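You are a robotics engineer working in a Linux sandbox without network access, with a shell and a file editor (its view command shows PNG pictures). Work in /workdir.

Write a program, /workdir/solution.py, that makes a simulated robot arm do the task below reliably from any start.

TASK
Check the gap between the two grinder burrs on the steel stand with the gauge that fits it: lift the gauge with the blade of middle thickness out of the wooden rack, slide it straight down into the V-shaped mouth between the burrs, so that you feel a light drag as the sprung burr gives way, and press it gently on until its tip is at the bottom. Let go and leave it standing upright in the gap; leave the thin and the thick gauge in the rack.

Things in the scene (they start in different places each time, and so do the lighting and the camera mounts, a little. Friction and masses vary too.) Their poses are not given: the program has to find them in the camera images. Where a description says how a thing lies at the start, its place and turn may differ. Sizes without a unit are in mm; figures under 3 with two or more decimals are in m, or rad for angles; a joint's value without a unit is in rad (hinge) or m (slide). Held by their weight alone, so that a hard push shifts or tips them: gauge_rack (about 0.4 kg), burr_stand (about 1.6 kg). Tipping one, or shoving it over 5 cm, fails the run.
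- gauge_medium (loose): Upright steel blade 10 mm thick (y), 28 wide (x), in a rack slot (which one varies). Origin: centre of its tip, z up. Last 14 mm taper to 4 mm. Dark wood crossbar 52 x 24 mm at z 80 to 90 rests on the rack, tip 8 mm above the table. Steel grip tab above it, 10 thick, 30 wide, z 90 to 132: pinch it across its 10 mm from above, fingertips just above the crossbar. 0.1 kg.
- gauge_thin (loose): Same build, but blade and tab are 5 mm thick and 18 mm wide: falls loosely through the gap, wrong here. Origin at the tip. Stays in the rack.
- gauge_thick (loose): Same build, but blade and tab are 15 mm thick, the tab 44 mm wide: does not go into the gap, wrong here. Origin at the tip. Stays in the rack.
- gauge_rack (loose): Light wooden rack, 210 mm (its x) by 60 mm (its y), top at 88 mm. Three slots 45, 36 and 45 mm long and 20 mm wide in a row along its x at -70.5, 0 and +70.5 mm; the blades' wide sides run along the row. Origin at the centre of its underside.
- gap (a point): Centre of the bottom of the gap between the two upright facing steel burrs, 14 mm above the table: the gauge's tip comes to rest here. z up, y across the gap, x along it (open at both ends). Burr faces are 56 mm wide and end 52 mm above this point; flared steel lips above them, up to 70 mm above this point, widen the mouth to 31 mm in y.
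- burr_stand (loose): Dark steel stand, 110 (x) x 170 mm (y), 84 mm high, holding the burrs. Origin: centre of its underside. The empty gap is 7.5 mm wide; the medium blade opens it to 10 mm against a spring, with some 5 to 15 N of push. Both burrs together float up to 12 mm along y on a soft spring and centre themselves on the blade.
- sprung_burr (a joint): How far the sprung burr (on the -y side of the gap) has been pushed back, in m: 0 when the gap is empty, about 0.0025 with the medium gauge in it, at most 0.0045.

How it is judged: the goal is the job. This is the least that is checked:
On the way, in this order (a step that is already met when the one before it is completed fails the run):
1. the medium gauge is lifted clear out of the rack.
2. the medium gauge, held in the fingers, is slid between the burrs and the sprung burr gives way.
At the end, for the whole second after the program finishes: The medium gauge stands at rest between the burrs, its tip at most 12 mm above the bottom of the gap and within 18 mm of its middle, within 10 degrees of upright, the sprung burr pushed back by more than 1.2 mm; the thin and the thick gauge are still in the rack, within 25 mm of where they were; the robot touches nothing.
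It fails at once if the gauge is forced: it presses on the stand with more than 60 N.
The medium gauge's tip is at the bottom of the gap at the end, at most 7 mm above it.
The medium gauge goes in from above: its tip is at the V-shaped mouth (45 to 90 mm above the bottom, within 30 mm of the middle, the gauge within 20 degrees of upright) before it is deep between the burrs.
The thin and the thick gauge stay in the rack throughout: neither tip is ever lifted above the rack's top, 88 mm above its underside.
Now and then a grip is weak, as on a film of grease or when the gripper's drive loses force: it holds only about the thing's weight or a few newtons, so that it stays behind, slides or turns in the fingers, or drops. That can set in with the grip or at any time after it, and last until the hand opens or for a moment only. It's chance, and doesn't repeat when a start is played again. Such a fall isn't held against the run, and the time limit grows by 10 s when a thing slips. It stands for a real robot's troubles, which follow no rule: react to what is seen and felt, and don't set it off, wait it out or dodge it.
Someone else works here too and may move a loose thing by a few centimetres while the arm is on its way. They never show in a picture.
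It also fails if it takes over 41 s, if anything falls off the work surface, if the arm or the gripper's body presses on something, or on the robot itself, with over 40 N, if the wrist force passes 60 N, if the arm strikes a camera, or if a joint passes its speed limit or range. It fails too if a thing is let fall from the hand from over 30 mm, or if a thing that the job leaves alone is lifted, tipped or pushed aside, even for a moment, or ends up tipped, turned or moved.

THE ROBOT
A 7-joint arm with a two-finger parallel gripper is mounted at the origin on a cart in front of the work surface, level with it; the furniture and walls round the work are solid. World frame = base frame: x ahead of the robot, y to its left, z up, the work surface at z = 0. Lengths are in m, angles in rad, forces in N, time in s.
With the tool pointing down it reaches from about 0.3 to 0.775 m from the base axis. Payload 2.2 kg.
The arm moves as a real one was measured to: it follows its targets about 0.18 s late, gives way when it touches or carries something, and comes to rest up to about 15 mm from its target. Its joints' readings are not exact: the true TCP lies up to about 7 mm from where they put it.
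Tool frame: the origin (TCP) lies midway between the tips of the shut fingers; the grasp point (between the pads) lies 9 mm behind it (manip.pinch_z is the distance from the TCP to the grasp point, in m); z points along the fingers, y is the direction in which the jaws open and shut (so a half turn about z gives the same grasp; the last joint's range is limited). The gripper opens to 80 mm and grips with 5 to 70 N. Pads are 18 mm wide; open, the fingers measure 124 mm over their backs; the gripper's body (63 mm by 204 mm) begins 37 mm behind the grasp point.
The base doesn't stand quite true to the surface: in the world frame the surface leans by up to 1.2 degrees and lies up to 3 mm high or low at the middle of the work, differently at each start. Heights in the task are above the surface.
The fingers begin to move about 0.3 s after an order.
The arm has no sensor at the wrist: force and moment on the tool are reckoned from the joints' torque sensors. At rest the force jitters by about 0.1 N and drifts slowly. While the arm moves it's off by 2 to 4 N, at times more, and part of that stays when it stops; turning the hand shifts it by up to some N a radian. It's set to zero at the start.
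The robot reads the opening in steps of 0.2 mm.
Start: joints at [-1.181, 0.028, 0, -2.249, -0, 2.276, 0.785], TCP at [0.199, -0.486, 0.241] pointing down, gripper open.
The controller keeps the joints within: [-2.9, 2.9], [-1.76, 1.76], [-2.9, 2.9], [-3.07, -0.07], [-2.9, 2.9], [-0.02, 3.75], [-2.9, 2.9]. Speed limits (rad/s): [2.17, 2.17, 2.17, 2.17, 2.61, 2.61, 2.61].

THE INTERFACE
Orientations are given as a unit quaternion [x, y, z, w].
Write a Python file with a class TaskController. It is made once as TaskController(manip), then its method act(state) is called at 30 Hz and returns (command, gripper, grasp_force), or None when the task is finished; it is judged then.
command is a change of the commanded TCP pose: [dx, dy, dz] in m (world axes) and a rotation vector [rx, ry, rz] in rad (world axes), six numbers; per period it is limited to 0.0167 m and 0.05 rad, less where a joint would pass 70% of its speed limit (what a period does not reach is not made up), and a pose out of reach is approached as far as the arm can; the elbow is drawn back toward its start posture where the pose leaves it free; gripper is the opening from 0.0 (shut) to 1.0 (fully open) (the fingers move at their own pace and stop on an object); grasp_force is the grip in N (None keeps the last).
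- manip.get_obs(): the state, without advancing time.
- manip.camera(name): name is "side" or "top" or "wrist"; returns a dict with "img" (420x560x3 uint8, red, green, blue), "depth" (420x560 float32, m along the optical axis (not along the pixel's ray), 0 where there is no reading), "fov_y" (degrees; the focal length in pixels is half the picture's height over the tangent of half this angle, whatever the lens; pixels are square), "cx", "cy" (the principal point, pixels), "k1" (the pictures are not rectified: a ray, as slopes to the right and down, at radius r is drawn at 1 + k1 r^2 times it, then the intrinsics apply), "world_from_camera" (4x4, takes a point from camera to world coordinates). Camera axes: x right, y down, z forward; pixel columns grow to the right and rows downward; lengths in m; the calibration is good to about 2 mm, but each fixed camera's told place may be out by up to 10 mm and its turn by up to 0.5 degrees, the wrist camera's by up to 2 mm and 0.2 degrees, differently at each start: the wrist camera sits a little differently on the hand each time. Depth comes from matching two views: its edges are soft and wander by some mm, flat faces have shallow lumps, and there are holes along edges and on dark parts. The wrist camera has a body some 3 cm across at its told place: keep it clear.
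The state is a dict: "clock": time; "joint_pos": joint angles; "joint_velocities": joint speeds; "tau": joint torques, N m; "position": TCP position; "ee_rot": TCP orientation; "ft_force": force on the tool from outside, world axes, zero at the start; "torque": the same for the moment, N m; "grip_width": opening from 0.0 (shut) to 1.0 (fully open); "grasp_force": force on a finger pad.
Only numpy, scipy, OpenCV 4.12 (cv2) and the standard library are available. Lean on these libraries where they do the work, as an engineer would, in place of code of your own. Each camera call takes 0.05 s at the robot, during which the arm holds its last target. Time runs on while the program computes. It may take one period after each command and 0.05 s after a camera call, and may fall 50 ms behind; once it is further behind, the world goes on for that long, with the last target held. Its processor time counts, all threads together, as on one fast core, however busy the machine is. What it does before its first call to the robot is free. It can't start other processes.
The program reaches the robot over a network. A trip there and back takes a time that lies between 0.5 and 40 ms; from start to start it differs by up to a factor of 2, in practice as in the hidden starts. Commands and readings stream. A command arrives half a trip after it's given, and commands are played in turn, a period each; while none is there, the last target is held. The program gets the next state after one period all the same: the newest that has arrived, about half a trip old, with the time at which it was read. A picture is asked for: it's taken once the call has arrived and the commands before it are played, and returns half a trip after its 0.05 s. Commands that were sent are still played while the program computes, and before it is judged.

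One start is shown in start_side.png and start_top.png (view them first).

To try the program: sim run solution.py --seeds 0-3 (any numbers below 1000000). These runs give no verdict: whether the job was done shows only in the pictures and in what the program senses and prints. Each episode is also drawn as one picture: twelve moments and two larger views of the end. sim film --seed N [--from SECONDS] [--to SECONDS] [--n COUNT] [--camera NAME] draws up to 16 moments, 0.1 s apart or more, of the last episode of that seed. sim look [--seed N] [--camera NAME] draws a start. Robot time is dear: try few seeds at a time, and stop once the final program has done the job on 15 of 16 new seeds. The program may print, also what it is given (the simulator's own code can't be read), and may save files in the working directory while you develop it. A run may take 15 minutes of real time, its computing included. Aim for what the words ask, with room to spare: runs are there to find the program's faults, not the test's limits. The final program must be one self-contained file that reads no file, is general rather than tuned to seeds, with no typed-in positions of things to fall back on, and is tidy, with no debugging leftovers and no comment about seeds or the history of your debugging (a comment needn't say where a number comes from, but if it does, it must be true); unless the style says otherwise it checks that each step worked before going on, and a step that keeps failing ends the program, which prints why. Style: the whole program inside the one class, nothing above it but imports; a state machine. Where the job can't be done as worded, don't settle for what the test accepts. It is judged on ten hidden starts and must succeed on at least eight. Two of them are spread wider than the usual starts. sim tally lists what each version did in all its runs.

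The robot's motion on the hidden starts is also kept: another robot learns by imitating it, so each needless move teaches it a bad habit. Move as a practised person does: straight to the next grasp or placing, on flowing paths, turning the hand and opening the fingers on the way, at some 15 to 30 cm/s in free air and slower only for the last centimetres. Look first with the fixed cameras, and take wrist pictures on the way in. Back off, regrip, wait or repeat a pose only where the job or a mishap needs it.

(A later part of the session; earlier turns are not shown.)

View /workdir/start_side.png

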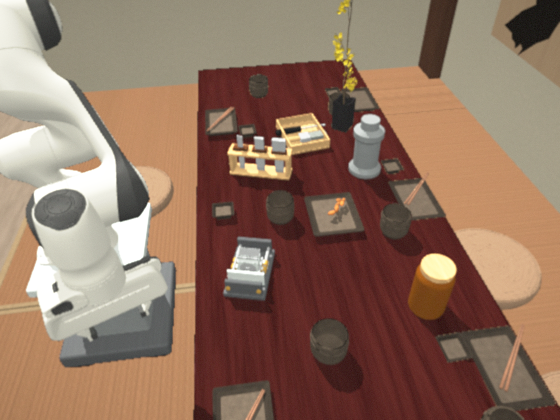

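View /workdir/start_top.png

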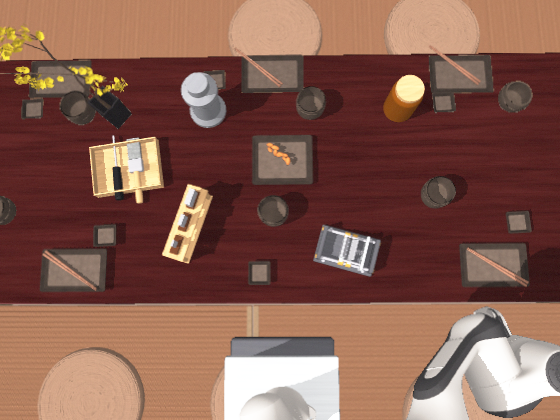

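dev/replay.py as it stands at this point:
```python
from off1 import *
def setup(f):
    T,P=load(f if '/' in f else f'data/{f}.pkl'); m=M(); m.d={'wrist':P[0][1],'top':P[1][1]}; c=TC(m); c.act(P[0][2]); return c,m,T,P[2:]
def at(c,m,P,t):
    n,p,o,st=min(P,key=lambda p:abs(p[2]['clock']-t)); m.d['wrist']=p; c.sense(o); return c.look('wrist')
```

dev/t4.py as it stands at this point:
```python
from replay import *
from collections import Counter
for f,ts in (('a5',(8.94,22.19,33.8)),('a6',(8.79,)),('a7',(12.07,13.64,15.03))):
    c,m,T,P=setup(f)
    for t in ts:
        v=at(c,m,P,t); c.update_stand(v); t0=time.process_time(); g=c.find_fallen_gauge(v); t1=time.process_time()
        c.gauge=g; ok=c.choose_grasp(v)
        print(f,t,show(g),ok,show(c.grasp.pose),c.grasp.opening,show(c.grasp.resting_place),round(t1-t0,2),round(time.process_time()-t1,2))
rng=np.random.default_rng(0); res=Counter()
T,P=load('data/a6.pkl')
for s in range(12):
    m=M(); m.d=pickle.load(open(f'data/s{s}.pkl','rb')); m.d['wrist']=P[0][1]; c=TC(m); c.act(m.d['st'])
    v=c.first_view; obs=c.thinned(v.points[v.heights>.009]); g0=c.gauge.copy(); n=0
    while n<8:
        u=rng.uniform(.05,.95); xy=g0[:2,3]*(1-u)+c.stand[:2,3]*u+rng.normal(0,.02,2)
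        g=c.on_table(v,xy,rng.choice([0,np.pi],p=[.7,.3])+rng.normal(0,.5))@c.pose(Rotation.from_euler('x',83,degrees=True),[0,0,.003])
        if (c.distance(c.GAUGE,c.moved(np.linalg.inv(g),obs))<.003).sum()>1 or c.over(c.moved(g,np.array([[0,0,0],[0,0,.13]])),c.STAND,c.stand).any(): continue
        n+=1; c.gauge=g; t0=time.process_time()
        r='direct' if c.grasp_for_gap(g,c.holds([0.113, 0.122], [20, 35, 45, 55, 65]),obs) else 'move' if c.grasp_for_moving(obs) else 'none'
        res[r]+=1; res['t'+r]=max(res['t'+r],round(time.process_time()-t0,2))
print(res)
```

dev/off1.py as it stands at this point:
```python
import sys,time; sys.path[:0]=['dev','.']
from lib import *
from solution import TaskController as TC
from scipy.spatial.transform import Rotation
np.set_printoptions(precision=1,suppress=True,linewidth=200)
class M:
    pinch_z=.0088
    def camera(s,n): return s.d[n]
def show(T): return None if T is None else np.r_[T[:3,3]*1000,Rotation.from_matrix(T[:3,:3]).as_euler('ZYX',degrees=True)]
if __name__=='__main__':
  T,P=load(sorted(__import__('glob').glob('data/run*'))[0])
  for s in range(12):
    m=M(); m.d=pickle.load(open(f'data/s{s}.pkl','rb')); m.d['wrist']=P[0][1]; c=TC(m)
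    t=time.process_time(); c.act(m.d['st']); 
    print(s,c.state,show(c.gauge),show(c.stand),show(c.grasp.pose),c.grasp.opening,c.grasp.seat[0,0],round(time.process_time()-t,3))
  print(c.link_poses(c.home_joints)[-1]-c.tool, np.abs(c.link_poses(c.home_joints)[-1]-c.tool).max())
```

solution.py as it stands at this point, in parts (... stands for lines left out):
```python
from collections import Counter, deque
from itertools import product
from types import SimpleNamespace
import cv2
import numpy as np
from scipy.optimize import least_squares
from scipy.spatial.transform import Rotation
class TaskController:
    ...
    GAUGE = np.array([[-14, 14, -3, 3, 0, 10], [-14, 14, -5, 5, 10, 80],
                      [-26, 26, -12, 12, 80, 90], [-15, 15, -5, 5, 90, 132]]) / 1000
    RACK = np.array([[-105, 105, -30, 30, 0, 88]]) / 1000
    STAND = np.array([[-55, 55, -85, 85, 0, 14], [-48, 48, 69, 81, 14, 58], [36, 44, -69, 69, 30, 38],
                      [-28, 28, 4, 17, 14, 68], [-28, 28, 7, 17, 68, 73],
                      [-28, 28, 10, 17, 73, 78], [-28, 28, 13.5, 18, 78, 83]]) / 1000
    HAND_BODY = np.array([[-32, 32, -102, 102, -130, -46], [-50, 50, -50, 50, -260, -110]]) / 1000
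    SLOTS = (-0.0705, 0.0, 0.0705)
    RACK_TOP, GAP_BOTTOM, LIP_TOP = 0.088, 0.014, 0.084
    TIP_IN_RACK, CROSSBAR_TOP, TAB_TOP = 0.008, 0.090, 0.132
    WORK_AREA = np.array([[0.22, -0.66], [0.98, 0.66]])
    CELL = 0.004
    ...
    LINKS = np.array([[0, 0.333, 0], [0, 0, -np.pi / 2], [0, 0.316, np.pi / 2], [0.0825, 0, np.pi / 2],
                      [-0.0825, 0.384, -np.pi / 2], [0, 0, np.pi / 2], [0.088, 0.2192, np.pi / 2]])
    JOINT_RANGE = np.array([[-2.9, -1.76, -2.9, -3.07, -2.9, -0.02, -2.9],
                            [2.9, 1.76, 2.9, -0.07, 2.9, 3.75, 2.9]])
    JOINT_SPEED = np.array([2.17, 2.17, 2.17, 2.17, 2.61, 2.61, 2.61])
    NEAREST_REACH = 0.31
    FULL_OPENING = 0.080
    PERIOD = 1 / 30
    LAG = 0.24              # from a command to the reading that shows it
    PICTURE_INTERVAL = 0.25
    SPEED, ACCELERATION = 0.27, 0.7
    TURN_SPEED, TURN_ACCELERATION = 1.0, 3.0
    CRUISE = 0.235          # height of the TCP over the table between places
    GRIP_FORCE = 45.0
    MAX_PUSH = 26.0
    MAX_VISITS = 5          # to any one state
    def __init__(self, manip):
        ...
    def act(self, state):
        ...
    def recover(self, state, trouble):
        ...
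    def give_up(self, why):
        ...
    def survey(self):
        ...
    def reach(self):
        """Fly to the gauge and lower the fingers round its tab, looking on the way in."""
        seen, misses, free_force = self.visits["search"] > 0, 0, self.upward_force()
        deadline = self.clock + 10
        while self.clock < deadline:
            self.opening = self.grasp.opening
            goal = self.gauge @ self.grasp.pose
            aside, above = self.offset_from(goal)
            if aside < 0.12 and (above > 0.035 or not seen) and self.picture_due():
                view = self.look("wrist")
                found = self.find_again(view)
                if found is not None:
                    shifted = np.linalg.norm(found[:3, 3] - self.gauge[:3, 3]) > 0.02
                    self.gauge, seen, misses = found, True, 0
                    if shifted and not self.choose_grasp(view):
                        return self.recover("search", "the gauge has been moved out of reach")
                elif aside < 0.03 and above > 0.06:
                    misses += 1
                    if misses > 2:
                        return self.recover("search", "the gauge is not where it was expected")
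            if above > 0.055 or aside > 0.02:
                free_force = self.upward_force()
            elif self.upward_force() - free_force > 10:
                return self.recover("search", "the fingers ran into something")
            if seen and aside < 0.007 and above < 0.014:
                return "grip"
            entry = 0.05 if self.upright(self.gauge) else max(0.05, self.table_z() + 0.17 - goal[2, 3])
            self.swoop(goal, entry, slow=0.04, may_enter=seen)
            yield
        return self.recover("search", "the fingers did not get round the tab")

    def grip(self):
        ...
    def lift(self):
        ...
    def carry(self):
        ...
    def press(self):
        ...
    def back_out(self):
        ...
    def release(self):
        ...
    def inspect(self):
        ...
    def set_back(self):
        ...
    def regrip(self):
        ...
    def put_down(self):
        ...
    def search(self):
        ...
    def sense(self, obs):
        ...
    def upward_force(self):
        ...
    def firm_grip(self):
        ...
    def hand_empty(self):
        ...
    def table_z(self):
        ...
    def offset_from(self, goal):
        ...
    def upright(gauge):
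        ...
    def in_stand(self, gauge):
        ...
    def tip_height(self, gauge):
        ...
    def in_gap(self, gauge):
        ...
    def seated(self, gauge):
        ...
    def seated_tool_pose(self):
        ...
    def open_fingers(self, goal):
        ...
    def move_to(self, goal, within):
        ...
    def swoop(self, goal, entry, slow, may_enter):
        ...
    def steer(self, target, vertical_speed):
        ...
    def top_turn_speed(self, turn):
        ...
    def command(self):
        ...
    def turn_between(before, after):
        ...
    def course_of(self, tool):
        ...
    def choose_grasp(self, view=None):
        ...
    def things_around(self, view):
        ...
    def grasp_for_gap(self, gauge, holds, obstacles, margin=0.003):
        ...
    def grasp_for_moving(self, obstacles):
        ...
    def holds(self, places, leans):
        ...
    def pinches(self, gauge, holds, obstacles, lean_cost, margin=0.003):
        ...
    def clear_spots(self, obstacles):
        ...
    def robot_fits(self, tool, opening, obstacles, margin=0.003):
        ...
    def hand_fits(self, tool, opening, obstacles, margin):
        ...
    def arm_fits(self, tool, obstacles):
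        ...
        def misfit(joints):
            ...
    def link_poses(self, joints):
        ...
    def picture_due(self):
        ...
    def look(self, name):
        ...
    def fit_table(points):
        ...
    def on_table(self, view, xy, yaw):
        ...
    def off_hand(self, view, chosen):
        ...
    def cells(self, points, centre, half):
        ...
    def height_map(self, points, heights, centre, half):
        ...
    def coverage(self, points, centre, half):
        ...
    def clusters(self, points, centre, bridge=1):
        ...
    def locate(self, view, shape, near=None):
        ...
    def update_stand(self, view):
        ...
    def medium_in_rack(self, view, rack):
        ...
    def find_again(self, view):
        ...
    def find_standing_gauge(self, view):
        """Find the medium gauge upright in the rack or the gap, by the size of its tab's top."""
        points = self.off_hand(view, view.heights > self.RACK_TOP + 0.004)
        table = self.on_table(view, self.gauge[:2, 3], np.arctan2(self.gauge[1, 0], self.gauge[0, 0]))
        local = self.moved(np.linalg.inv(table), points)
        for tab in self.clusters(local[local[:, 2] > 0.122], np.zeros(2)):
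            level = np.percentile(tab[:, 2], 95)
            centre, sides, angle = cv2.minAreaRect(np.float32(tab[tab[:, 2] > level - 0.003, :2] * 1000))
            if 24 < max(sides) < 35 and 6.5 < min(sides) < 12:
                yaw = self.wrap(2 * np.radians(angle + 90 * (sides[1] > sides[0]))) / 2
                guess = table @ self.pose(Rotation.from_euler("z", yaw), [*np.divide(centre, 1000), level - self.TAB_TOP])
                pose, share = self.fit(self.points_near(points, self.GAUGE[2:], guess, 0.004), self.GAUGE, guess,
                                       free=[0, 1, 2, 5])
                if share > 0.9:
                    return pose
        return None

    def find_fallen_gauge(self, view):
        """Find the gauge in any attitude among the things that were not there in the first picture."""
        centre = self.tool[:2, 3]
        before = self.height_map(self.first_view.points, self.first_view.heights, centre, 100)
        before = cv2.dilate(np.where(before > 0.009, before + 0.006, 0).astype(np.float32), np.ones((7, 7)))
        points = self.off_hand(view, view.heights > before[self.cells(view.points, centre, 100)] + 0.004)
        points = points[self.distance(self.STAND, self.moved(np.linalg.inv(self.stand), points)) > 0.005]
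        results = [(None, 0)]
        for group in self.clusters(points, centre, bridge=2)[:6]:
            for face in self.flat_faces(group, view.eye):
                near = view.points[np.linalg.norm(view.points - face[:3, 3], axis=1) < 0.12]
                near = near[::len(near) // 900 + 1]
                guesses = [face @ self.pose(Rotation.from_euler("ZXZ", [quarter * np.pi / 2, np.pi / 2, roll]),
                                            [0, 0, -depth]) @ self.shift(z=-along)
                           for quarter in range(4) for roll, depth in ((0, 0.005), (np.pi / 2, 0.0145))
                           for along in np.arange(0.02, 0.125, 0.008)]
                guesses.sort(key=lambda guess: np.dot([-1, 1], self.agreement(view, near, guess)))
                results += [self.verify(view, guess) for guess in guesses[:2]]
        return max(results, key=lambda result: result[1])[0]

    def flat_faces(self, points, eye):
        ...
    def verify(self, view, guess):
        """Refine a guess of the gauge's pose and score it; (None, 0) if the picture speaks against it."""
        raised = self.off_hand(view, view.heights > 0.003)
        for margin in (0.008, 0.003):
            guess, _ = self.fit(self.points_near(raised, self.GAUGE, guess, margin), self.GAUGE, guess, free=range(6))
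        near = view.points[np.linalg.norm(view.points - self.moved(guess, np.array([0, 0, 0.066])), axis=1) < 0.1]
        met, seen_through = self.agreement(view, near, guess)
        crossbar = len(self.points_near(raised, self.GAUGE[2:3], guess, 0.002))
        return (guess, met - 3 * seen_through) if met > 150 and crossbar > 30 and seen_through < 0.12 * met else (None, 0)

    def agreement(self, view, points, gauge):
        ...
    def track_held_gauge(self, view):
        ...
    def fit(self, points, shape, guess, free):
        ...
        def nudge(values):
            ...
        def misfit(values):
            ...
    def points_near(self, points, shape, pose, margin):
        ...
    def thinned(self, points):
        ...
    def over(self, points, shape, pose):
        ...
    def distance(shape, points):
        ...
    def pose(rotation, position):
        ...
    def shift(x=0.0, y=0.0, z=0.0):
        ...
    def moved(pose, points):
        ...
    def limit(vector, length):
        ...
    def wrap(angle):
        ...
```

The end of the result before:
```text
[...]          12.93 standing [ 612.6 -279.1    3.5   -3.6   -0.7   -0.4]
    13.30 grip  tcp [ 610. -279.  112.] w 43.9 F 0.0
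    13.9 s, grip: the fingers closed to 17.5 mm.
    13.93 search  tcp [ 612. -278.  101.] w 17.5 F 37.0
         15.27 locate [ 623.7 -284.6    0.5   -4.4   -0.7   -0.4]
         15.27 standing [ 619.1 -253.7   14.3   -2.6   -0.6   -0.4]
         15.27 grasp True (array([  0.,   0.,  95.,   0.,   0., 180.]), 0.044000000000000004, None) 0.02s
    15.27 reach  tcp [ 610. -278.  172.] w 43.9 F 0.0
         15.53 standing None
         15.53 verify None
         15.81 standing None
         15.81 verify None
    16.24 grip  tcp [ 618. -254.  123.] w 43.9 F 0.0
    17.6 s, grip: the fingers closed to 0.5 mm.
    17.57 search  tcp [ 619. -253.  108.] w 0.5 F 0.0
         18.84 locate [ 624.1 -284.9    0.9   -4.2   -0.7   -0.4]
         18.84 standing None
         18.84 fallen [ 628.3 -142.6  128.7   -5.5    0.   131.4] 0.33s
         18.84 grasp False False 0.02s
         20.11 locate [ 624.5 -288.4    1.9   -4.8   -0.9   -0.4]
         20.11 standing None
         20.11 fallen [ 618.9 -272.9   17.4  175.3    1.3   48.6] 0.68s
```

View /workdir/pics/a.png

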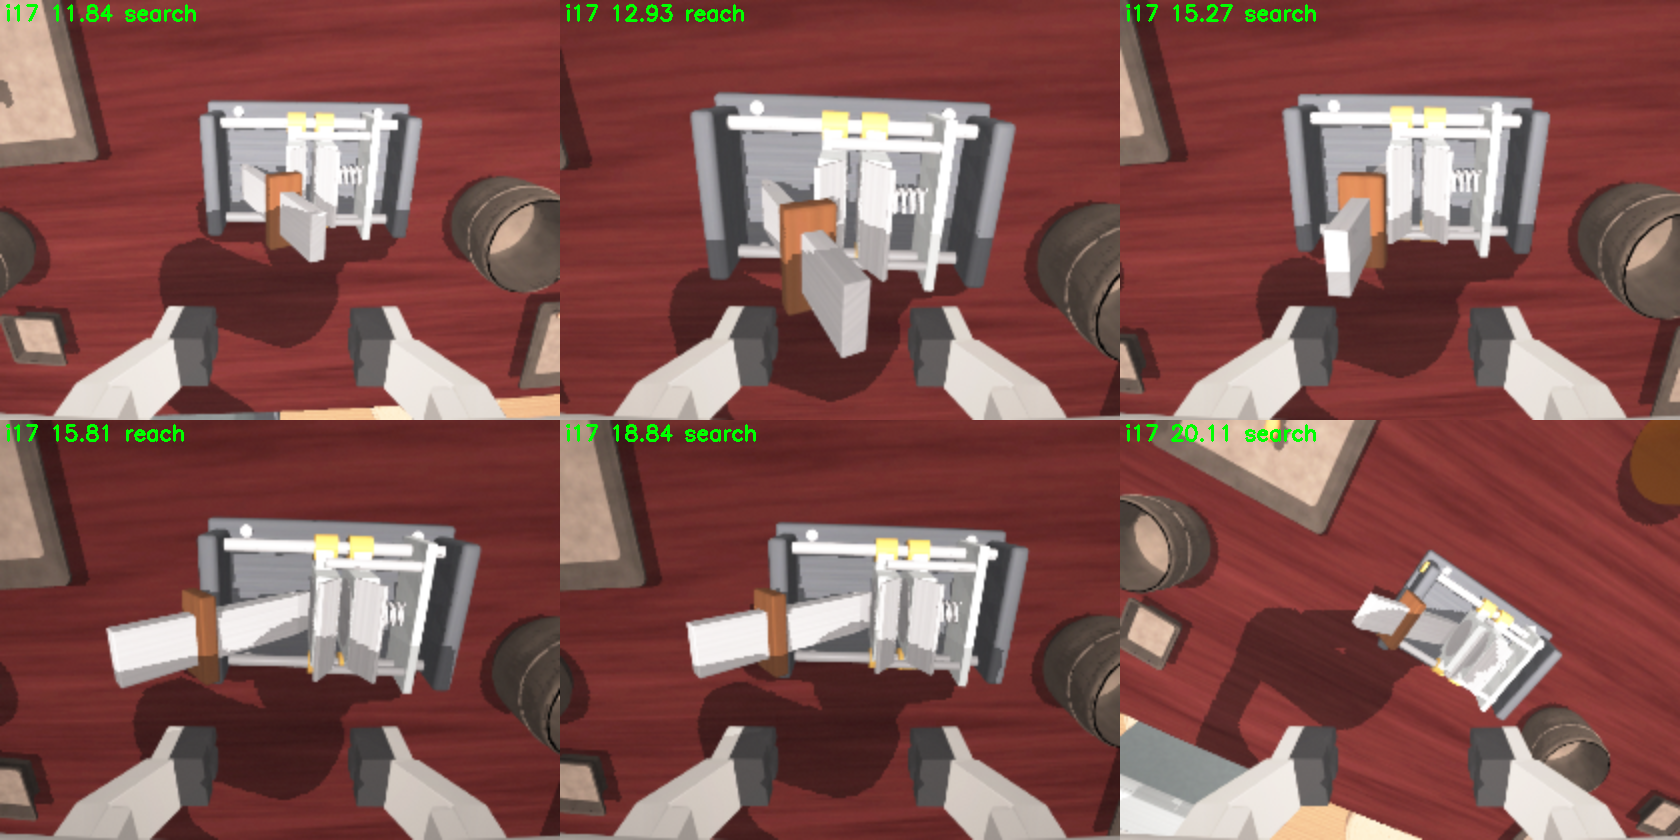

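```bash
cd /workdir; python3 - <<'E'
exec(open('dev/ed.py').read())
rep('''                near = view.points[np.linalg.norm(view.points - face[:3, 3], axis=1) < 0.12]
                near = near[::len(near) // 900 + 1]
''','''                near = self.in_line_with(view, face[:3, 3], 0.11)
                near = near[::len(near) // 1000 + 1]
''')
rep('''        near = view.points[np.linalg.norm(view.points - self.moved(guess, np.array([0, 0, 0.066])), axis=1) < 0.1]
        met, seen_through = self.agreement(view, near, guess)
        crossbar = len(self.points_near(raised, self.GAUGE[2:3], guess, 0.002))
        return (guess, met - 3 * seen_through) if met > 150 and crossbar > 30 and seen_through < 0.12 * met else (None, 0)
''','''        has_crossbar = len(self.points_near(raised, self.GAUGE[2:3], guess, 0.002)) > 30
        score = self.support(view, guess) if has_crossbar else 0
        return (guess, score) if score else (None, 0)

    def support(self, view, gauge):
        """How well a picture bears out a pose of the gauge; 0 if it speaks against it."""
        near = self.in_line_with(view, (gauge @ self.shift(z=self.TAB_TOP / 2))[:3, 3], 0.07)
        met, seen_through = self.agreement(view, near, gauge)
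        return met - 3 * seen_through if met > 150 and seen_through < 0.14 * met else 0

    @staticmethod
    def in_line_with(view, centre, radius):
        """The points whose lines of sight pass through a ball."""
        sight, to_centre = view.points - view.eye, centre - view.eye
        return view.points[(sight @ to_centre) ** 2 > np.sum(sight ** 2, axis=1) * (to_centre @ to_centre - radius ** 2)]
''')
rep("if share > 0.9:\n                    return pose","if share > 0.9 and self.support(view, pose):\n                    return pose")
rep("elif aside < 0.03 and above > 0.06:","elif aside < 0.03 and above > 0.045:")
rep("if misses > 2:","if misses > 1:")
save()
E
cd dev; cat > t10.py <<'E'
from replay import *
import glob
rat=[]
for f in ['a4','a5','a6','a7','b5','b7','c8','c9','c10','c11','d8','d9','d10','d11','e12','e13','f14','f15','g13','i16','i17']:
    c,m,T,P=setup(f); ag=c.agreement; last=[None]
    def agr(*a):
        last[0]=ag(*a); return last[0]
    c.agreement=agr; out=[]; g0=[r[0]['clock'] for r in T if r[1]=='grip'][0]
    for p in P:
        if (p[3]=='reach' and p[2]['clock']<min(g0,4.5)) or p[3]=='inspect':
            last[0]=None; v=at(c,m,P,p[2]['clock']); t=time.process_time(); r=c.find_standing_gauge(v); out.append((p[3][0],r is not None,last[0] and (int(last[0][0]),round(float(last[0][1]/last[0][0]),2))))
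    print(f,out,round(time.process_time()-t,3))
for f in ('i17','i16','g13','b4','a7','a5','e13'):
    c,m,T,P=setup(f)
    for p in P:
        if p[3]=='search':
            v=at(c,m,P,p[2]['clock']); c.update_stand(v); print(f,round(p[2]['clock'],2),show(c.find_standing_gauge(v)),show(c.find_fallen_gauge(v)))
E
OMP_NUM_THREADS=1 python3 t10.py
```

```text
a4 [('r', True, (1157, 0.01)), ('r', True, (1176, 0.0)), ('r', True, (678, 0.02)), ('r', True, (463, 0.05)), ('r', True, (488, 0.02))] 0.007
a5 [('r', True, (1181, 0.01)), ('r', True, (1105, 0.01)), ('r', True, (1001, 0.05))] 0.012
a6 [('r', True, (1207, 0.02)), ('r', True, (1043, 0.01)), ('r', True, (934, 0.03)), ('r', True, (1060, 0.02)), ('r', True, (1372, 0.07)), ('i', False, None)] 0.001
a7 [('r', True, (1211, 0.02)), ('r', True, (1098, 0.0)), ('r', True, (991, 0.0)), ('r', True, (1421, 0.04))] 0.013
b5 [('r', True, (1114, 0.02)), ('r', True, (1016, 0.0)), ('r', True, (929, 0.02)), ('i', False, None)] 0.001
b7 [('r', True, (1173, 0.02)), ('r', True, (1056, 0.0)), ('r', True, (939, 0.02)), ('r', True, (1423, 0.02)), ('i', False, None)] 0.001
c8 [('r', True, (1005, 0.02)), ('r', True, (984, 0.01)), ('r', True, (993, 0.01)), ('i', True, (870, 0.04))] 0.01
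c9 [('r', True, (1116, 0.02)), ('r', True, (977, 0.01)), ('r', True, (1112, 0.04)), ('i', False, None), ('i', False, None)] 0.001
c10 [('r', True, (1259, 0.01)), ('r', True, (806, 0.03)), ('r', True, (1079, 0.04)), ('i', False, None)] 0.001
c11 [('r', True, (1140, 0.03)), ('r', True, (1060, 0.01)), ('r', True, (941, 0.01)), ('r', True, (1430, 0.02)), ('i', False, None)] 0.001
d8 [('r', True, (1024, 0.01)), ('r', True, (1000, 0.01)), ('r', True, (968, 0.03)), ('r', True, (1355, 0.03)), ('i', True, (863, 0.04))] 0.01
d9 [('r', True, (1019, 0.02)), ('r', True, (850, 0.01)), ('r', True, (1013, 0.07)), ('r', True, (1369, 0.07)), ('i', False, None)] 0.001
d10 [('r', True, (1046, 0.03)), ('r', True, (824, 0.01)), ('r', True, (1103, 0.03)), ('r', True, (1490, 0.03)), ('i', False, None)] 0.001
d11 [('r', True, (1135, 0.02)), ('r', True, (1017, 0.01)), ('r', True, (963, 0.01)), ('r', True, (1301, 0.03)), ('i', False, None)] 0.001
e12 [('r', True, (1096, 0.01)), ('r', True, (910, 0.01)), ('r', True, (1062, 0.04)), ('r', True, (1361, 0.04)), ('i', False, None)] 0.001
e13 [('r', True, (1016, 0.02)), ('r', True, (844, 0.02)), ('r', True, (1107, 0.05)), ('r', True, (1427, 0.04))] 0.013
f14 [('r', True, (1045, 0.03)), ('r', True, (733, 0.02)), ('r', True, (1015, 0.04)), ('r', True, (1412, 0.05)), ('i', False, None)] 0.001
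f15 [('r', True, (1056, 0.03)), ('r', True, (814, 0.01)), ('r', True, (998, 0.02)), ('r', True, (1410, 0.04)), ('i', True, (757, 0.11))] 0.01
g13 [('r', True, (1016, 0.03)), ('r', True, (866, 0.02)), ('r', True, (1116, 0.05)), ('r', True, (1455, 0.03)), ('i', False, None)] 0.001
i16 [('r', True, (1185, 0.03)), ('r', True, (888, 0.01)), ('r', True, (893, 0.01)), ('r', True, (1297, 0.01)), ('i', False, None)] 0.001
i17 [('r', True, (1059, 0.03)), ('r', True, (765, 0.03)), ('r', True, (997, 0.07)), ('r', True, (1457, 0.03)), ('i', False, None)] 0.001
i17 11.84 None [ 617.5 -227.7   15.1   -5.3   -0.7   25.6]
i17 15.27 None [ 618.9 -263.8   14.6  175.7    0.9    5.7]
i17 18.84 None [ 618.3 -269.5   16.6  175.3    1.2   48.6]
i17 20.11 None [ 619.1 -272.9   17.3  175.4    1.3   48.6]
i16 8.45 None [ 608.9 -124.    10.8   17.5    0.3   82.5]
g13 8.4 None [647.1 218.2   7.8 -26.4  -0.3  83.8]
g13 15.58 None [653.4 214.9   6.3 -30.2  -1.5  83.8]
g13 27.35 None [559.2 -86.1   4.2 -33.1  -0.5  83.1]
b4 8.59 None [413.3 -60.9   8.8  85.7   0.9  83.9]
b4 10.32 None [414.  -61.4   9.   85.4   0.1  83.8]
b4 12.77 None [412.9 -63.4   7.9  86.9   0.8  83.9]
b4 14.46 None [414.1 -61.6   9.   85.9   1.1  83.6]
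b4 25.61 None [414.5 -58.6   6.4  86.3   0.7  83.7]
b4 29.62 None [412.9 -65.8   7.6  85.8   1.   84.1]
b4 33.63 None [411.8 -64.3   6.   85.8   1.1  84. ]
b4 37.63 None [411.7 -66.8   7.2  87.8   0.6  83.9]
a7 6.38 [463.1 259.8  15.    1.6  -1.5   0.7] None
a7 12.07 None [465.4  82.    3.  -41.   -1.1  84.5]
a7 13.64 None [467.8  83.6   5.5 -41.   -1.   84.7]
a7 15.03 None [468.6  84.    7.3 -41.   -1.3  84.8]
a7 16.93 None [466.4  83.8   4.8 -40.5  -0.7  84.8]
a5 8.94 None [474.7 109.2   0.3 -11.8  -0.8  84. ]
a5 16.7 None [476.1 105.    2.6 -10.   -1.1  84.1]
a5 19.78 None [483.1 112.6   4.  -12.5  -2.5  84.7]
a5 22.19 None [476.3 110.    0.1 -11.5  -1.6  84. ]
a5 24.07 None [477.  110.4   1.3 -11.9  -2.   84.1]
a5 27.13 None [482.5 111.5   3.6 -12.5  -1.3  84.7]
a5 29.48 None [478.  111.8   0.8 -11.8  -1.6  84.4]
a5 31.81 None None
a5 33.8 None [477.2 110.5  -0.3 -12.5  -0.4  83.9]
e13 8.45 None [596.6 214.9   7.5  11.1  -0.9  83.4]
e13 20.53 None [367.  309.2   9.8 132.6   0.1  83.5]
e13 28.25 None [365.8 307.5   9.4 133.8   0.3  83.2]
```

```bash
cd /workdir; sed -i 's/seen_through < 0.14 \* met/seen_through < 0.18 * met/' solution.py; cd dev; cat > t11.py <<'E'
from replay import *
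from collections import Counter
rng=np.random.default_rng(1); res=Counter()
T,P=load('data/a6.pkl')
for s in range(6):
    m=M(); m.d=pickle.load(open(f'data/s{s}.pkl','rb')); m.d['wrist']=P[0][1]; c=TC(m); c.act(m.d['st']); v=c.first_view; n=0
    while n<40:
        g=[rng.uniform(.3,.78),rng.uniform(0,.45)]; st=[rng.uniform(.33,.72),rng.uniform(-.48,0)]
        if np.hypot(*g)>.78 or np.hypot(*st)>.78: continue
        n+=1; yg,ys=rng.uniform(-1.5,1.5,2)
        c.gauge=c.on_table(v,g,yg)@c.shift(z=.008); c.stand=c.on_table(v,st,ys); ok=c.choose_grasp()
        y1=np.degrees(c.course_of(c.gauge@c.grasp.pose)[3]); y2=np.degrees(c.course_of(c.stand@c.grasp.seat@c.grasp.pose)[3])
        k='none' if not ok else 'slant' if c.grasp.slanted else 'wide' if c.grasp.width>.02 else 'flip' if abs(y1-np.degrees(yg))>10 or abs(y2-np.degrees(ys))>10 else 'plain'
        res[k]+=1
        if k!='plain': print(k,np.round(g,2).tolist(),round(np.degrees(yg)),round(y1),np.round(st,2).tolist(),round(np.degrees(ys)),round(y2))
print(res)
E
OMP_NUM_THREADS=1 python3 t11.py; cat ../solution.py
```

```text
flip [0.69, 0.15] 85 -95 [0.54, -0.39] -44 -44
flip [0.44, 0.14] 81 -99 [0.45, -0.2] 47 -133
flip [0.55, 0.14] -51 -51 [0.48, -0.03] 84 -96
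flip [0.7, 0.02] 73 -107 [0.65, -0.09] 28 28
flip [0.4, 0.16] -65 -65 [0.54, -0.27] 80 -100
flip [0.59, 0.02] 85 -95 [0.37, -0.38] 39 39
flip [0.73, 0.04] 67 -113 [0.48, -0.26] -14 -14
flip [0.65, 0.06] 80 -100 [0.46, -0.03] 85 -95
flip [0.37, 0.39] -27 -27 [0.5, -0.35] 85 -95
flip [0.37, 0.44] 70 70 [0.43, -0.05] -82 98
flip [0.67, 0.05] -75 -75 [0.7, -0.16] 58 -122
flip [0.53, 0.02] 81 -99 [0.66, -0.12] -85 -85
flip [0.66, 0.16] 77 -103 [0.63, -0.46] -50 -50
flip [0.56, 0.03] -49 -49 [0.57, -0.36] 74 -106
flip [0.43, 0.02] 86 -94 [0.57, -0.18] 17 17
flip [0.47, 0.38] 67 67 [0.46, -0.36] -73 107
flip [0.66, 0.21] 83 -97 [0.55, -0.33] -20 -20
flip [0.4, 0.14] 27 27 [0.51, -0.1] -79 101
flip [0.51, 0.34] -38 -38 [0.42, -0.05] 83 -97
flip [0.37, 0.03] 50 50 [0.6, -0.04] -82 98
flip [0.53, 0.34] -62 -62 [0.41, -0.44] 74 -106
flip [0.52, 0.0] 62 -118 [0.6, -0.06] 64 -116
flip [0.65, 0.0] -59 -59 [0.59, -0.4] 70 -110
flip [0.47, 0.05] 81 -99 [0.42, -0.45] -45 -45
flip [0.49, 0.11] 46 46 [0.58, -0.21] -84 96
flip [0.33, 0.27] 81 81 [0.51, -0.32] -68 112
flip [0.61, 0.15] 65 65 [0.56, -0.31] -59 121
flip [0.49, 0.37] -63 -63 [0.49, -0.3] 63 -117
flip [0.68, 0.09] -68 -68 [0.65, -0.21] 80 -100
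flip [0.59, 0.4] 37 37 [0.53, -0.19] -72 108
Counter({'plain': 210, 'flip': 30})
from collections import Counter, deque
from itertools import product
from types import SimpleNamespace

import cv2
import numpy as np
from scipy.optimize import least_squares
from scipy.spatial.transform import Rotation


class TaskController:
    """Takes the medium gauge out of the rack and seats it between the burrs.

    A state machine: each state is a generator that yields once per control period and
    returns the name of the next state, or None to end.

        survey -> reach -> grip -> lift -> carry -> press -> release -> inspect
        weak grip:           set_back -> regrip -> grip
        gauge lost:          search -> reach
        fallen and hemmed in: reach -> grip -> lift -> put_down -> search
        missed or blocked:   back_out -> carry

    Poses are 4x4 matrices. The hand's course is kept as [x, y, z, yaw, pitch, roll].
    """

    # Shapes are unions of boxes, mirrored in x and y. Rows: x0, x1, y0, y1, z0, z1 in mm.
    GAUGE = np.array([[-14, 14, -3, 3, 0, 10], [-14, 14, -5, 5, 10, 80],
                      [-26, 26, -12, 12, 80, 90], [-15, 15, -5, 5, 90, 132]]) / 1000
    RACK = np.array([[-105, 105, -30, 30, 0, 88]]) / 1000
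    STAND = np.array([[-55, 55, -85, 85, 0, 14], [-48, 48, 69, 81, 14, 58], [36, 44, -69, 69, 30, 38],
                      [-28, 28, 4, 17, 14, 68], [-28, 28, 7, 17, 68, 73],
                      [-28, 28, 10, 17, 73, 78], [-28, 28, 13.5, 18, 78, 83]]) / 1000
    HAND_BODY = np.array([[-32, 32, -102, 102, -130, -46], [-50, 50, -50, 50, -260, -110]]) / 1000
    SLOTS = (-0.0705, 0.0, 0.0705)
    RACK_TOP, GAP_BOTTOM, LIP_TOP = 0.088, 0.014, 0.084
    TIP_IN_RACK, CROSSBAR_TOP, TAB_TOP = 0.008, 0.090, 0.132
    WORK_AREA = np.array([[0.22, -0.66], [0.98, 0.66]])
    CELL = 0.004

    # The arm: modified Denavit-Hartenberg rows (a, d, alpha), the last reaching to the TCP.
    LINKS = np.array([[0, 0.333, 0], [0, 0, -np.pi / 2], [0, 0.316, np.pi / 2], [0.0825, 0, np.pi / 2],
                      [-0.0825, 0.384, -np.pi / 2], [0, 0, np.pi / 2], [0.088, 0.2192, np.pi / 2]])
    JOINT_RANGE = np.array([[-2.9, -1.76, -2.9, -3.07, -2.9, -0.02, -2.9],
                            [2.9, 1.76, 2.9, -0.07, 2.9, 3.75, 2.9]])
    JOINT_SPEED = np.array([2.17, 2.17, 2.17, 2.17, 2.61, 2.61, 2.61])
    NEAREST_REACH = 0.31
    FULL_OPENING = 0.080

    PERIOD = 1 / 30
    LAG = 0.24              # from a command to the reading that shows it
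    PICTURE_INTERVAL = 0.25
    SPEED, ACCELERATION = 0.27, 0.7
    TURN_SPEED, TURN_ACCELERATION = 1.0, 3.0
    CRUISE = 0.235          # height of the TCP over the table between places
    GRIP_FORCE = 45.0
    MAX_PUSH = 26.0
    MAX_VISITS = 5          # to any one state

    def __init__(self, manip):
        cv2.setNumThreads(1)
        self.manip = manip
        self.random = np.random.default_rng(0)
        self.rays = {}
        self.obs = None
        self.opening = self.FULL_OPENING
        self.in_contact = False
        self.stand_seen = False
        self.trouble = None
        self.visits = Counter()
        self.state = "survey"
        self.step = self.survey()

    def act(self, state):
        self.sense(state)
        while True:
            try:
                next(self.step)
                return self.command(), self.opening / self.FULL_OPENING, self.GRIP_FORCE
            except StopIteration as end:
                self.state = end.value
            if self.state is None:
                return None
            self.visits[self.state] += 1
            if self.visits[self.state] > self.MAX_VISITS:
                return self.give_up(f"too many tries; last time {self.trouble}")
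            self.in_contact = self.state in ("press", "release", "back_out")
            self.step = getattr(self, self.state)()

    def recover(self, state, trouble):
        self.trouble = trouble
        print(f"{self.clock:.1f} s, {self.state}: {trouble}.")
        return state

    def give_up(self, why):
        print(f"{self.clock:.1f} s, {self.state}: giving up, {why}.")

    # ------------------------------------------------------------------ states

    def survey(self):
        """Find the rack, the medium gauge, the stand and the clutter with the overhead camera."""
        self.mount = np.linalg.inv(self.tool) @ self.manip.camera("wrist")["world_from_camera"]
        for _ in range(3):
            view = self.look("top")
            rack, self.stand = self.locate(view, self.RACK), self.locate(view, self.STAND)
            if rack is not None and self.stand is not None:
                break
            yield
        else:
            return self.give_up("the rack and the stand are not both in sight")
        self.first_view = view
        self.gauge = self.medium_in_rack(view, rack)
        own_hand = (view.heights > 0.12) & (np.linalg.norm(view.points[:, :2] - self.tool[:2, 3], axis=1) < 0.2)
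        self.things = raised = view.points[(view.heights > 0.01) & ~own_hand]
        self.clutter = raised[~self.over(raised, self.RACK, rack) & ~self.over(raised, self.STAND, self.stand)]
        if not self.choose_grasp():
            return self.give_up("the hand cannot get at the medium gauge")
        return "reach"

    def reach(self):
        """Fly to the gauge and lower the fingers round its tab, looking on the way in."""
        seen, misses, free_force = self.visits["search"] > 0, 0, self.upward_force()
        deadline = self.clock + 10
        while self.clock < deadline:
            self.opening = self.grasp.opening
            goal = self.gauge @ self.grasp.pose
            aside, above = self.offset_from(goal)
            if aside < 0.12 and (above > 0.035 or not seen) and self.picture_due():
                view = self.look("wrist")
                found = self.find_again(view)
                if found is not None:
                    shifted = np.linalg.norm(found[:3, 3] - self.gauge[:3, 3]) > 0.02
                    self.gauge, seen, misses = found, True, 0
                    if shifted and not self.choose_grasp(view):
                        return self.recover("search", "the gauge has been moved out of reach")
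                elif aside < 0.03 and above > 0.045:
                    misses += 1
                    if misses > 1:
                        return self.recover("search", "the gauge is not where it was expected")
            if above > 0.055 or aside > 0.02:
                free_force = self.upward_force()
            elif self.upward_force() - free_force > 10:
                return self.recover("search", "the fingers ran into something")
            if seen and aside < 0.007 and above < 0.014:
                return "grip"
            entry = 0.05 if self.upright(self.gauge) else max(0.05, self.table_z() + 0.17 - goal[2, 3])
            self.swoop(goal, entry, slow=0.04, may_enter=seen)
            yield
        return self.recover("search", "the fingers did not get round the tab")

    def grip(self):
        """Close on the gauge; its measured size confirms that this is the medium one."""
        self.opening = 0.0
        deadline = self.clock + 1.3
        while self.clock < deadline and not self.firm_grip():
            self.steer(self.course_of(self.gauge @ self.grasp.pose), 0.08)
            yield
        if abs(self.width - self.grasp.width) > 0.0025:
            return self.recover("search", f"the fingers closed to {1000 * self.width:.1f} mm")
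        self.held = np.linalg.inv(self.grasp.pose)
        if not self.firm_grip():
            return self.recover("regrip", "the grip is weak")
        return "back_out" if self.in_gap(self.gauge) else "lift"

    def lift(self):
        """Draw the gauge straight up, watching that it comes along."""
        goal = self.course.copy()
        goal[2] = max(self.table_z() + self.CRUISE, self.course[2] + 0.02)
        clear = self.table_z() + self.RACK_TOP + 0.026 + np.linalg.norm(self.held[:3, 3])
        start, first_held = self.tool[2, 3], self.held
        while self.course[2] < min(clear, goal[2] - 0.01):
            if self.hand_empty():
                return self.recover("search", "the gauge stayed behind")
            if not self.firm_grip():
                return self.recover("set_back", "the grip went weak")
            if self.upright(self.gauge) and self.tool[2, 3] > start + 0.002 and self.picture_due():
                self.track_held_gauge(self.look("wrist"))
                if self.held[2, 3] - first_held[2, 3] > 0.006:
                    return self.recover("set_back", "the gauge slides in the fingers")
            self.steer(goal, 0.18)
            yield
        return "carry" if self.grasp.resting_place is None else "put_down"

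    def carry(self):
        """Bring the tip into the mouth, measuring both stand and gauge on the way in."""
        mouth = self.LIP_TOP - self.GAP_BOTTOM
        deadline = self.clock + 10
        while self.clock < deadline:
            if self.hand_empty():
                return self.recover("search", "the gauge dropped")
            self.gauge = self.tool @ self.held
            aside, above = np.hypot(*self.in_stand(self.gauge)[:2, 3]), self.tip_height(self.gauge)
            if aside < 0.12 and self.picture_due():
                view = self.look("wrist")
                if not self.track_held_gauge(view):
                    return self.recover("search", "the gauge is gone from the fingers")
                self.update_stand(view)
            if self.stand_seen and aside < 0.012 and above < mouth:
                return "press"
            self.swoop(self.seated_tool_pose(), entry=mouth + 0.014, slow=mouth, may_enter=self.stand_seen)
            yield
        return self.give_up("the tip did not get into the mouth" if self.stand_seen else "the stand is out of sight")

    def press(self):
        """Slide down through the drag of the burrs until the tip is felt and seen on the bottom."""
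        free_force = self.upward_force()
        goal = self.course_of(self.seated_tool_pose())
        deadline = self.clock + 6
        while self.clock < deadline:
            if self.hand_empty():
                return self.recover("search", "the gauge slipped out in the mouth")
            self.gauge = self.tool @ self.held
            height = self.tip_height(self.gauge)
            push = self.upward_force() - free_force
            stalled = self.recent[0]["position"][2] - self.obs["position"][2] < 0.0008
            stopped = push > self.MAX_PUSH or (stalled and push > 5 and height < 0.004)
            if (stopped or height > 0.045) and self.clock >= self.next_picture:
                view = self.look("wrist")
                self.track_held_gauge(view)
                self.update_stand(view)
                self.gauge = self.tool @ self.held
                along, across = np.abs(self.in_stand(self.gauge)[:2, 3])
                if along > 0.02 or across > 0.013:
                    return self.recover("back_out", "the tip is not in the mouth")
                if stopped and self.seated(self.gauge):
                    return "release"
                goal[:2] = self.seated_tool_pose()[:2, 3]
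            if push > self.MAX_PUSH and self.tip_height(self.gauge) > 0.004:
                break
            goal[2] = self.course[2] - (0.02 if push < self.MAX_PUSH else 0)
            self.steer(goal, np.interp(height, [0.005, 0.03], [0.03, 0.065]))
            yield
        return self.recover("back_out", "the blade is blocked above the bottom")

    def back_out(self):
        """Draw the tip straight back above the mouth."""
        goal = self.course.copy()
        goal[2] = self.tool[2, 3] + self.LIP_TOP + 0.02 - self.in_stand(self.tool @ self.held)[2, 3]
        yield from self.move_to(goal, within=0.012)
        return "carry"

    def release(self):
        """Take the push off and open the fingers."""
        goal = self.course.copy()
        goal[2] = self.tool[2, 3]
        opened = yield from self.open_fingers(goal)
        return "inspect" if opened else self.give_up("the fingers do not open")

    def inspect(self):
        """Rise clear of the tab and check that the gauge stands on the bottom of the gap."""
        goal = self.course.copy()
        goal[2] = max(goal[2], self.table_z() + 0.19)
        yield from self.move_to(goal, within=0.012)
        view = self.look("wrist")
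        self.update_stand(view)
        gauge = self.find_again(view)
        if gauge is None or not self.seated(gauge):
            return self.recover("search", "the gauge does not stand on the bottom of the gap")
        print(f"{self.clock:.1f} s: done, the tip is {1000 * self.tip_height(gauge):.1f} mm above the bottom.")
        return None

    def set_back(self):
        """Lower a badly held gauge until it rests where it was picked up."""
        goal = self.course.copy()
        deadline = self.clock + 2.5
        while self.clock < deadline:
            if self.hand_empty():
                return self.recover("search", "the gauge slid out")
            if self.upright(self.gauge) and self.picture_due():
                self.track_held_gauge(self.look("wrist"))
            drop = (self.tool @ self.held)[2, 3] - self.gauge[2, 3]
            goal[2] = self.tool[2, 3] - drop
            if drop < 0.004 and abs(self.course[2] - goal[2]) < 0.01:
                break
            self.steer(goal, 0.12)
            yield
        return "regrip"

    def regrip(self):
        """Open the fingers and slide them back down the tab for a fresh grip."""
        if not (yield from self.open_fingers(self.course.copy())):
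            return self.give_up("the fingers do not open")
< truncated lines 313-703 >
        return rows, columns

    def height_map(self, points, heights, centre, half):
        grid = np.zeros((2 * half, 2 * half), np.float32)
        np.maximum.at(grid, self.cells(points, centre, half), heights.astype(np.float32))
        return grid

    def coverage(self, points, centre, half):
        """A grid that is 1 where a picture's points cover the ground and 0 elsewhere."""
        return cv2.morphologyEx(self.height_map(points, np.ones(len(points)), centre, half), cv2.MORPH_CLOSE, np.ones((3, 3)))

    def clusters(self, points, centre, bridge=1):
        """Groups of points that hang together as seen from above, the nearest to `centre` first."""
        points = points[np.abs(points[:, :2] - centre).max(axis=1) < 80 * self.CELL]
        occupied = self.height_map(points, np.ones(len(points)), centre, 80).astype(np.uint8)
        labels = cv2.connectedComponents(cv2.dilate(occupied, np.ones((bridge, bridge))))[1]
        labels = labels[self.cells(points, centre, 80)]
        groups = [points[labels == label] for label in np.flatnonzero(np.bincount(labels) > 30)]
        return sorted(groups, key=lambda group: np.linalg.norm(group[:, :2].mean(axis=0) - centre))

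    # ------------------------------------------------------------------ finding things

    def locate(self, view, shape, near=None):
        """Find the rack or the stand by its height map, anywhere or near a former pose."""
        size = np.ceil(shape[:, [1, 3]].max(axis=0) / self.CELL).astype(int) + 3
        x, y = np.meshgrid(*[np.abs(np.arange(-n, n) + 0.5) * self.CELL for n in size])
        template = np.max([z1 * (x > x0 - 0.001) * (x < x1 + 0.001) * (y > y0 - 0.001) * (y < y1 + 0.001)
                           for x0, x1, y0, y1, _, z1 in shape], axis=0).astype(np.float32)
        if near is None:
            centre, half, yaws, ceiling = self.WORK_AREA.mean(axis=0), 165, np.radians(np.arange(-90, 90, 6)), 0.15
        else:
            centre, half, ceiling = near[:2, 3], 46, template.max() + 0.005
            yaws = np.arctan2(near[1, 0], near[0, 0]) + np.radians(np.arange(-25, 26, 5))
        chosen = (view.heights > 0.005) & (view.heights < ceiling)
        points = view.points[chosen]
        grid = self.height_map(points, np.minimum(view.heights[chosen], template.max()), centre, half)
        hidden = 1 - self.coverage(view.points[view.heights < ceiling], centre, half)
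        total, matches = np.sum(template ** 2), []
        for yaw in yaws:
            turn = cv2.getRotationMatrix2D((half - 0.5, half - 0.5), np.degrees(yaw), 1)
            misfit = cv2.matchTemplate(cv2.warpAffine(grid, turn, grid.shape), template, cv2.TM_SQDIFF) / total
            if near is not None:
                unseen = cv2.matchTemplate(cv2.warpAffine(hidden, turn, grid.shape, borderValue=1),
                                           template ** 2, cv2.TM_CCORR) / total
                misfit = (misfit - 0.9 * unseen) / (1 - 0.9 * unseen)
            cost, _, corner, _ = cv2.minMaxLoc(misfit)
            offset = Rotation.from_euler("z", yaw).apply([*(corner + size - half) * self.CELL, 0])
            matches.append((cost, yaw, centre + offset[:2]))
        cost, yaw, xy = min(matches, key=lambda match: match[0])
        guess = self.on_table(view, xy, yaw)
        pose, share = self.fit(self.points_near(points, shape, guess, 0.008), shape, guess, free=[0, 1, 5])
        return pose if cost < 0.5 and (near is None or share > 0.75) else None

    def update_stand(self, view):
        found = self.locate(view, self.STAND, near=self.stand)
        if found is not None:
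            self.stand, self.stand_seen = found, True

    def medium_in_rack(self, view, rack):
        """The pose of the gauge whose tab is second in size."""
        tabs = self.moved(np.linalg.inv(rack), view.points[view.heights > self.RACK_TOP + 0.022])
        sizes = [np.sum(np.all(np.abs(tabs - [x, 0, 0.13]) < [0.035, 0.02, 0.025], axis=1)) for x in self.SLOTS]
        return rack @ self.shift(x=self.SLOTS[np.argsort(sizes)[1]], z=self.TIP_IN_RACK)

    def find_again(self, view):
        """A fresh pose for the gauge in a wrist picture, or None."""
        found = self.find_standing_gauge(view) if self.upright(self.gauge) else None
        if found is None and self.visits["grip"]:
            found, _ = self.verify(view, self.gauge)
        return found

    def find_standing_gauge(self, view):
        """Find the medium gauge upright in the rack or the gap, by the size of its tab's top."""
        points = self.off_hand(view, view.heights > self.RACK_TOP + 0.004)
        table = self.on_table(view, self.gauge[:2, 3], np.arctan2(self.gauge[1, 0], self.gauge[0, 0]))
        local = self.moved(np.linalg.inv(table), points)
        for tab in self.clusters(local[local[:, 2] > 0.122], np.zeros(2)):
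            level = np.percentile(tab[:, 2], 95)
            centre, sides, angle = cv2.minAreaRect(np.float32(tab[tab[:, 2] > level - 0.003, :2] * 1000))
            if 24 < max(sides) < 35 and 6.5 < min(sides) < 12:
                yaw = self.wrap(2 * np.radians(angle + 90 * (sides[1] > sides[0]))) / 2
                guess = table @ self.pose(Rotation.from_euler("z", yaw), [*np.divide(centre, 1000), level - self.TAB_TOP])
                pose, share = self.fit(self.points_near(points, self.GAUGE[2:], guess, 0.004), self.GAUGE, guess,
                                       free=[0, 1, 2, 5])
                if share > 0.9 and self.support(view, pose):
                    return pose
        return None

    def find_fallen_gauge(self, view):
        """Find the gauge in any attitude among the things that were not there in the first picture."""
        centre = self.tool[:2, 3]
        before = self.height_map(self.first_view.points, self.first_view.heights, centre, 100)
        before = cv2.dilate(np.where(before > 0.009, before + 0.006, 0).astype(np.float32), np.ones((7, 7)))
        points = self.off_hand(view, view.heights > before[self.cells(view.points, centre, 100)] + 0.004)
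        points = points[self.distance(self.STAND, self.moved(np.linalg.inv(self.stand), points)) > 0.005]
        results = [(None, 0)]
        for group in self.clusters(points, centre, bridge=2)[:6]:
            for face in self.flat_faces(group, view.eye):
                near = self.in_line_with(view, face[:3, 3], 0.11)
                near = near[::len(near) // 1000 + 1]
                guesses = [face @ self.pose(Rotation.from_euler("ZXZ", [quarter * np.pi / 2, np.pi / 2, roll]),
                                            [0, 0, -depth]) @ self.shift(z=-along)
                           for quarter in range(4) for roll, depth in ((0, 0.005), (np.pi / 2, 0.0145))
                           for along in np.arange(0.02, 0.125, 0.008)]
                guesses.sort(key=lambda guess: np.dot([-1, 1], self.agreement(view, near, guess)))
                results += [self.verify(view, guess) for guess in guesses[:2]]
        return max(results, key=lambda result: result[1])[0]

    def flat_faces(self, points, eye):
        """Frames on the largest flat patches among the points: z toward the eye, x and y along the sides."""
        points = points[::len(points) // 600 + 1]
        for _ in range(3):
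            if len(points) < 30:
                return
            a, b, c = points[self.random.integers(len(points), size=(3, 100))]
            normals = np.cross(b - a, c - a)
            lengths = np.linalg.norm(normals, axis=1, keepdims=True)
            flat = np.abs(normals @ points.T - np.sum(normals * a, axis=1, keepdims=True)) < 0.0012 * lengths
            flat = flat[np.argmax(flat.sum(axis=1))]
            patch, points = points[flat], points[~flat]
            if len(patch) < 25:
                return
            along, _, normal = np.linalg.svd(patch - patch.mean(axis=0), full_matrices=False)[2]
            normal = normal * np.copysign(1, normal @ (eye - patch[0]))
            frame = self.pose(Rotation.from_matrix(np.c_[along, np.cross(normal, along), normal]), patch.mean(axis=0))
            centre, _, angle = cv2.minAreaRect(np.float32(self.moved(np.linalg.inv(frame), patch)[:, :2] * 1000))
            yield frame @ self.pose(Rotation.from_euler("z", angle, degrees=True), [*np.divide(centre, 1000), 0])

    def verify(self, view, guess):
        """Refine a guess of the gauge's pose and score it; (None, 0) if the picture speaks against it."""
        raised = self.off_hand(view, view.heights > 0.003)
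        for margin in (0.008, 0.003):
            guess, _ = self.fit(self.points_near(raised, self.GAUGE, guess, margin), self.GAUGE, guess, free=range(6))
        has_crossbar = len(self.points_near(raised, self.GAUGE[2:3], guess, 0.002)) > 30
        score = self.support(view, guess) if has_crossbar else 0
        return (guess, score) if score else (None, 0)

    def support(self, view, gauge):
        """How well a picture bears out a pose of the gauge; 0 if it speaks against it."""
        near = self.in_line_with(view, (gauge @ self.shift(z=self.TAB_TOP / 2))[:3, 3], 0.07)
        met, seen_through = self.agreement(view, near, gauge)
        return met - 3 * seen_through if met > 150 and seen_through < 0.18 * met else 0

    @staticmethod
    def in_line_with(view, centre, radius):
        """The points whose lines of sight pass through a ball."""
        sight, to_centre = view.points - view.eye, centre - view.eye
        return view.points[(sight @ to_centre) ** 2 > np.sum(sight ** 2, axis=1) * (to_centre @ to_centre - radius ** 2)]

    def agreement(self, view, points, gauge):
        """How many of the points' lines of sight end on the gauge, and how many pass through it."""
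        eye = self.moved(np.linalg.inv(gauge), view.eye)
        sight = self.moved(np.linalg.inv(gauge), points) - eye
        lengths = np.linalg.norm(sight, axis=1)
        crossings = (self.GAUGE.reshape(-1, 3, 2, 1) - eye[:, None, None]) * (lengths / (sight.T + 1e-12))[:, None]
        enter, leave = crossings.min(axis=2).max(axis=1), crossings.max(axis=2).min(axis=1)
        beyond = lengths - np.where(enter < leave, enter, np.inf).min(axis=0)
        raised = points[:, 2] - points[:, :2] @ view.plane[:2] - view.plane[2] > 0.003
        return np.sum(raised & (np.abs(beyond) < 0.004)), np.sum(beyond > 0.004)

    def track_held_gauge(self, view):
        """Measure how the gauge sits in the fingers, in the plane of the pads; False if it is gone."""
        across = np.argmax(np.abs(self.held[1, :2]))        # the gauge's axis that is pinched
        along = 1 - across
        profile = self.GAUGE.copy()
        profile[:, 2 * across:2 * across + 2] = -1, 1
        points = self.moved(np.linalg.inv(view.tool), self.off_hand(view, view.heights > self.RACK_TOP + 0.004))
        local = self.moved(np.linalg.inv(self.held), points)
        points = points[(np.abs(local[:, across]) < self.grasp.width / 2) & (np.abs(local[:, along]) < 0.038)
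                        & (np.abs(local[:, 2] - 0.05) < 0.085)]
        if len(points) < 30:
            return False
        points, free = points[::len(points) // 250 + 1], [along, 2, 3 + across]
        pose, share = self.fit(points, profile, self.held, free)
        if share < 0.9:
            pinch = self.shift(z=-self.manip.pinch_z)
            guesses = [pinch @ self.pose(Rotation.from_euler("y", turn), [side, 0, 0]) @ np.linalg.inv(pinch)
                       @ self.held @ self.shift(z=-slide)
                       for turn in np.radians([-20, -10, 0, 10, 20]) for side in (-0.007, 0, 0.007)
                       for slide in np.arange(-0.012, 0.036, 0.004)]
            best = min(guesses, key=lambda guess: np.minimum(
                np.abs(self.distance(profile, self.moved(np.linalg.inv(guess), points[::3]))), 0.005).sum())
            pose, share = max((pose, share), self.fit(points, profile, best, free), key=lambda fit: fit[1])
        if share > 0.7:
            self.held = pose
        return True

    # ------------------------------------------------------------------ geometry

    def fit(self, points, shape, guess, free):
        """Refine a pose so that the shape's surface meets the points; also the share that it meets.

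        `free` picks from the shape's own x, y, z and the turns about them.
        """
        if len(points) < 30:
            return guess, 0.0
        middle = self.shift(z=shape[:, 5].max() / 2)
        local = self.moved(np.linalg.inv(guess @ middle), points)

        def nudge(values):
            twist = np.zeros(6)
            twist[list(free)] = values
            return self.pose(Rotation.from_rotvec(twist[3:] / 50), twist[:3] / 1000)

        def misfit(values):
            distances = self.distance(shape, self.moved(middle @ np.linalg.inv(nudge(values)), local))
            return np.r_[distances * 1000, 0.1 * values]

        best = least_squares(misfit, np.zeros(len(free)), loss="cauchy", ftol=1e-3, max_nfev=15)
        return guess @ middle @ nudge(best.x) @ np.linalg.inv(middle), np.mean(np.abs(best.fun) < 2)

    def points_near(self, points, shape, pose, margin):
        """An even sample of the points within a margin of a posed shape."""
        local = self.moved(np.linalg.inv(pose), points)
        close = np.flatnonzero(np.all(np.abs(local) < shape[:, 1::2].max(axis=0) + margin, axis=1))
        close = close[::len(close) // 1600 + 1]
        close = close[self.distance(shape, local[close]) < margin]
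        return points[close[::len(close) // 400 + 1]]

    def thinned(self, points):
        """One point from each cell of a spatial grid."""
        return points[np.unique(np.round(points / self.CELL) @ [1e6, 1e3, 1], return_index=True)[1]]

    def over(self, points, shape, pose):
        """Which points lie over or right beside the footprint of a posed shape."""
        return np.all(np.abs(self.moved(np.linalg.inv(pose), points)[:, :2]) < shape[0, [1, 3]] + 0.012, axis=1)

    @staticmethod
    def distance(shape, points):
        """Signed distance from points to a shape."""
        folded = np.c_[np.abs(points[:, :2]), points[:, 2]].T[:, None]
        beyond = np.maximum(shape.T[0::2, :, None] - folded, folded - shape.T[1::2, :, None])
        return (np.linalg.norm(np.maximum(beyond, 0), axis=0) + np.minimum(beyond.max(axis=0), 0)).min(axis=0)

    @staticmethod
    def pose(rotation, position):
        matrix = np.eye(4)
        matrix[:3, :3], matrix[:3, 3] = rotation.as_matrix(), position
        return matrix

    @staticmethod
    def shift(x=0.0, y=0.0, z=0.0):
        matrix = np.eye(4)
        matrix[:3, 3] = x, y, z
        return matrix

    @staticmethod
    def moved(pose, points):
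        return points @ pose[:3, :3].T + pose[:3, 3]

    @staticmethod
    def limit(vector, length):
        return vector * min(1.0, length / (np.linalg.norm(vector) + 1e-12))

    @staticmethod
    def wrap(angle):
        return (angle + np.pi) % (2 * np.pi) - np.pi
```

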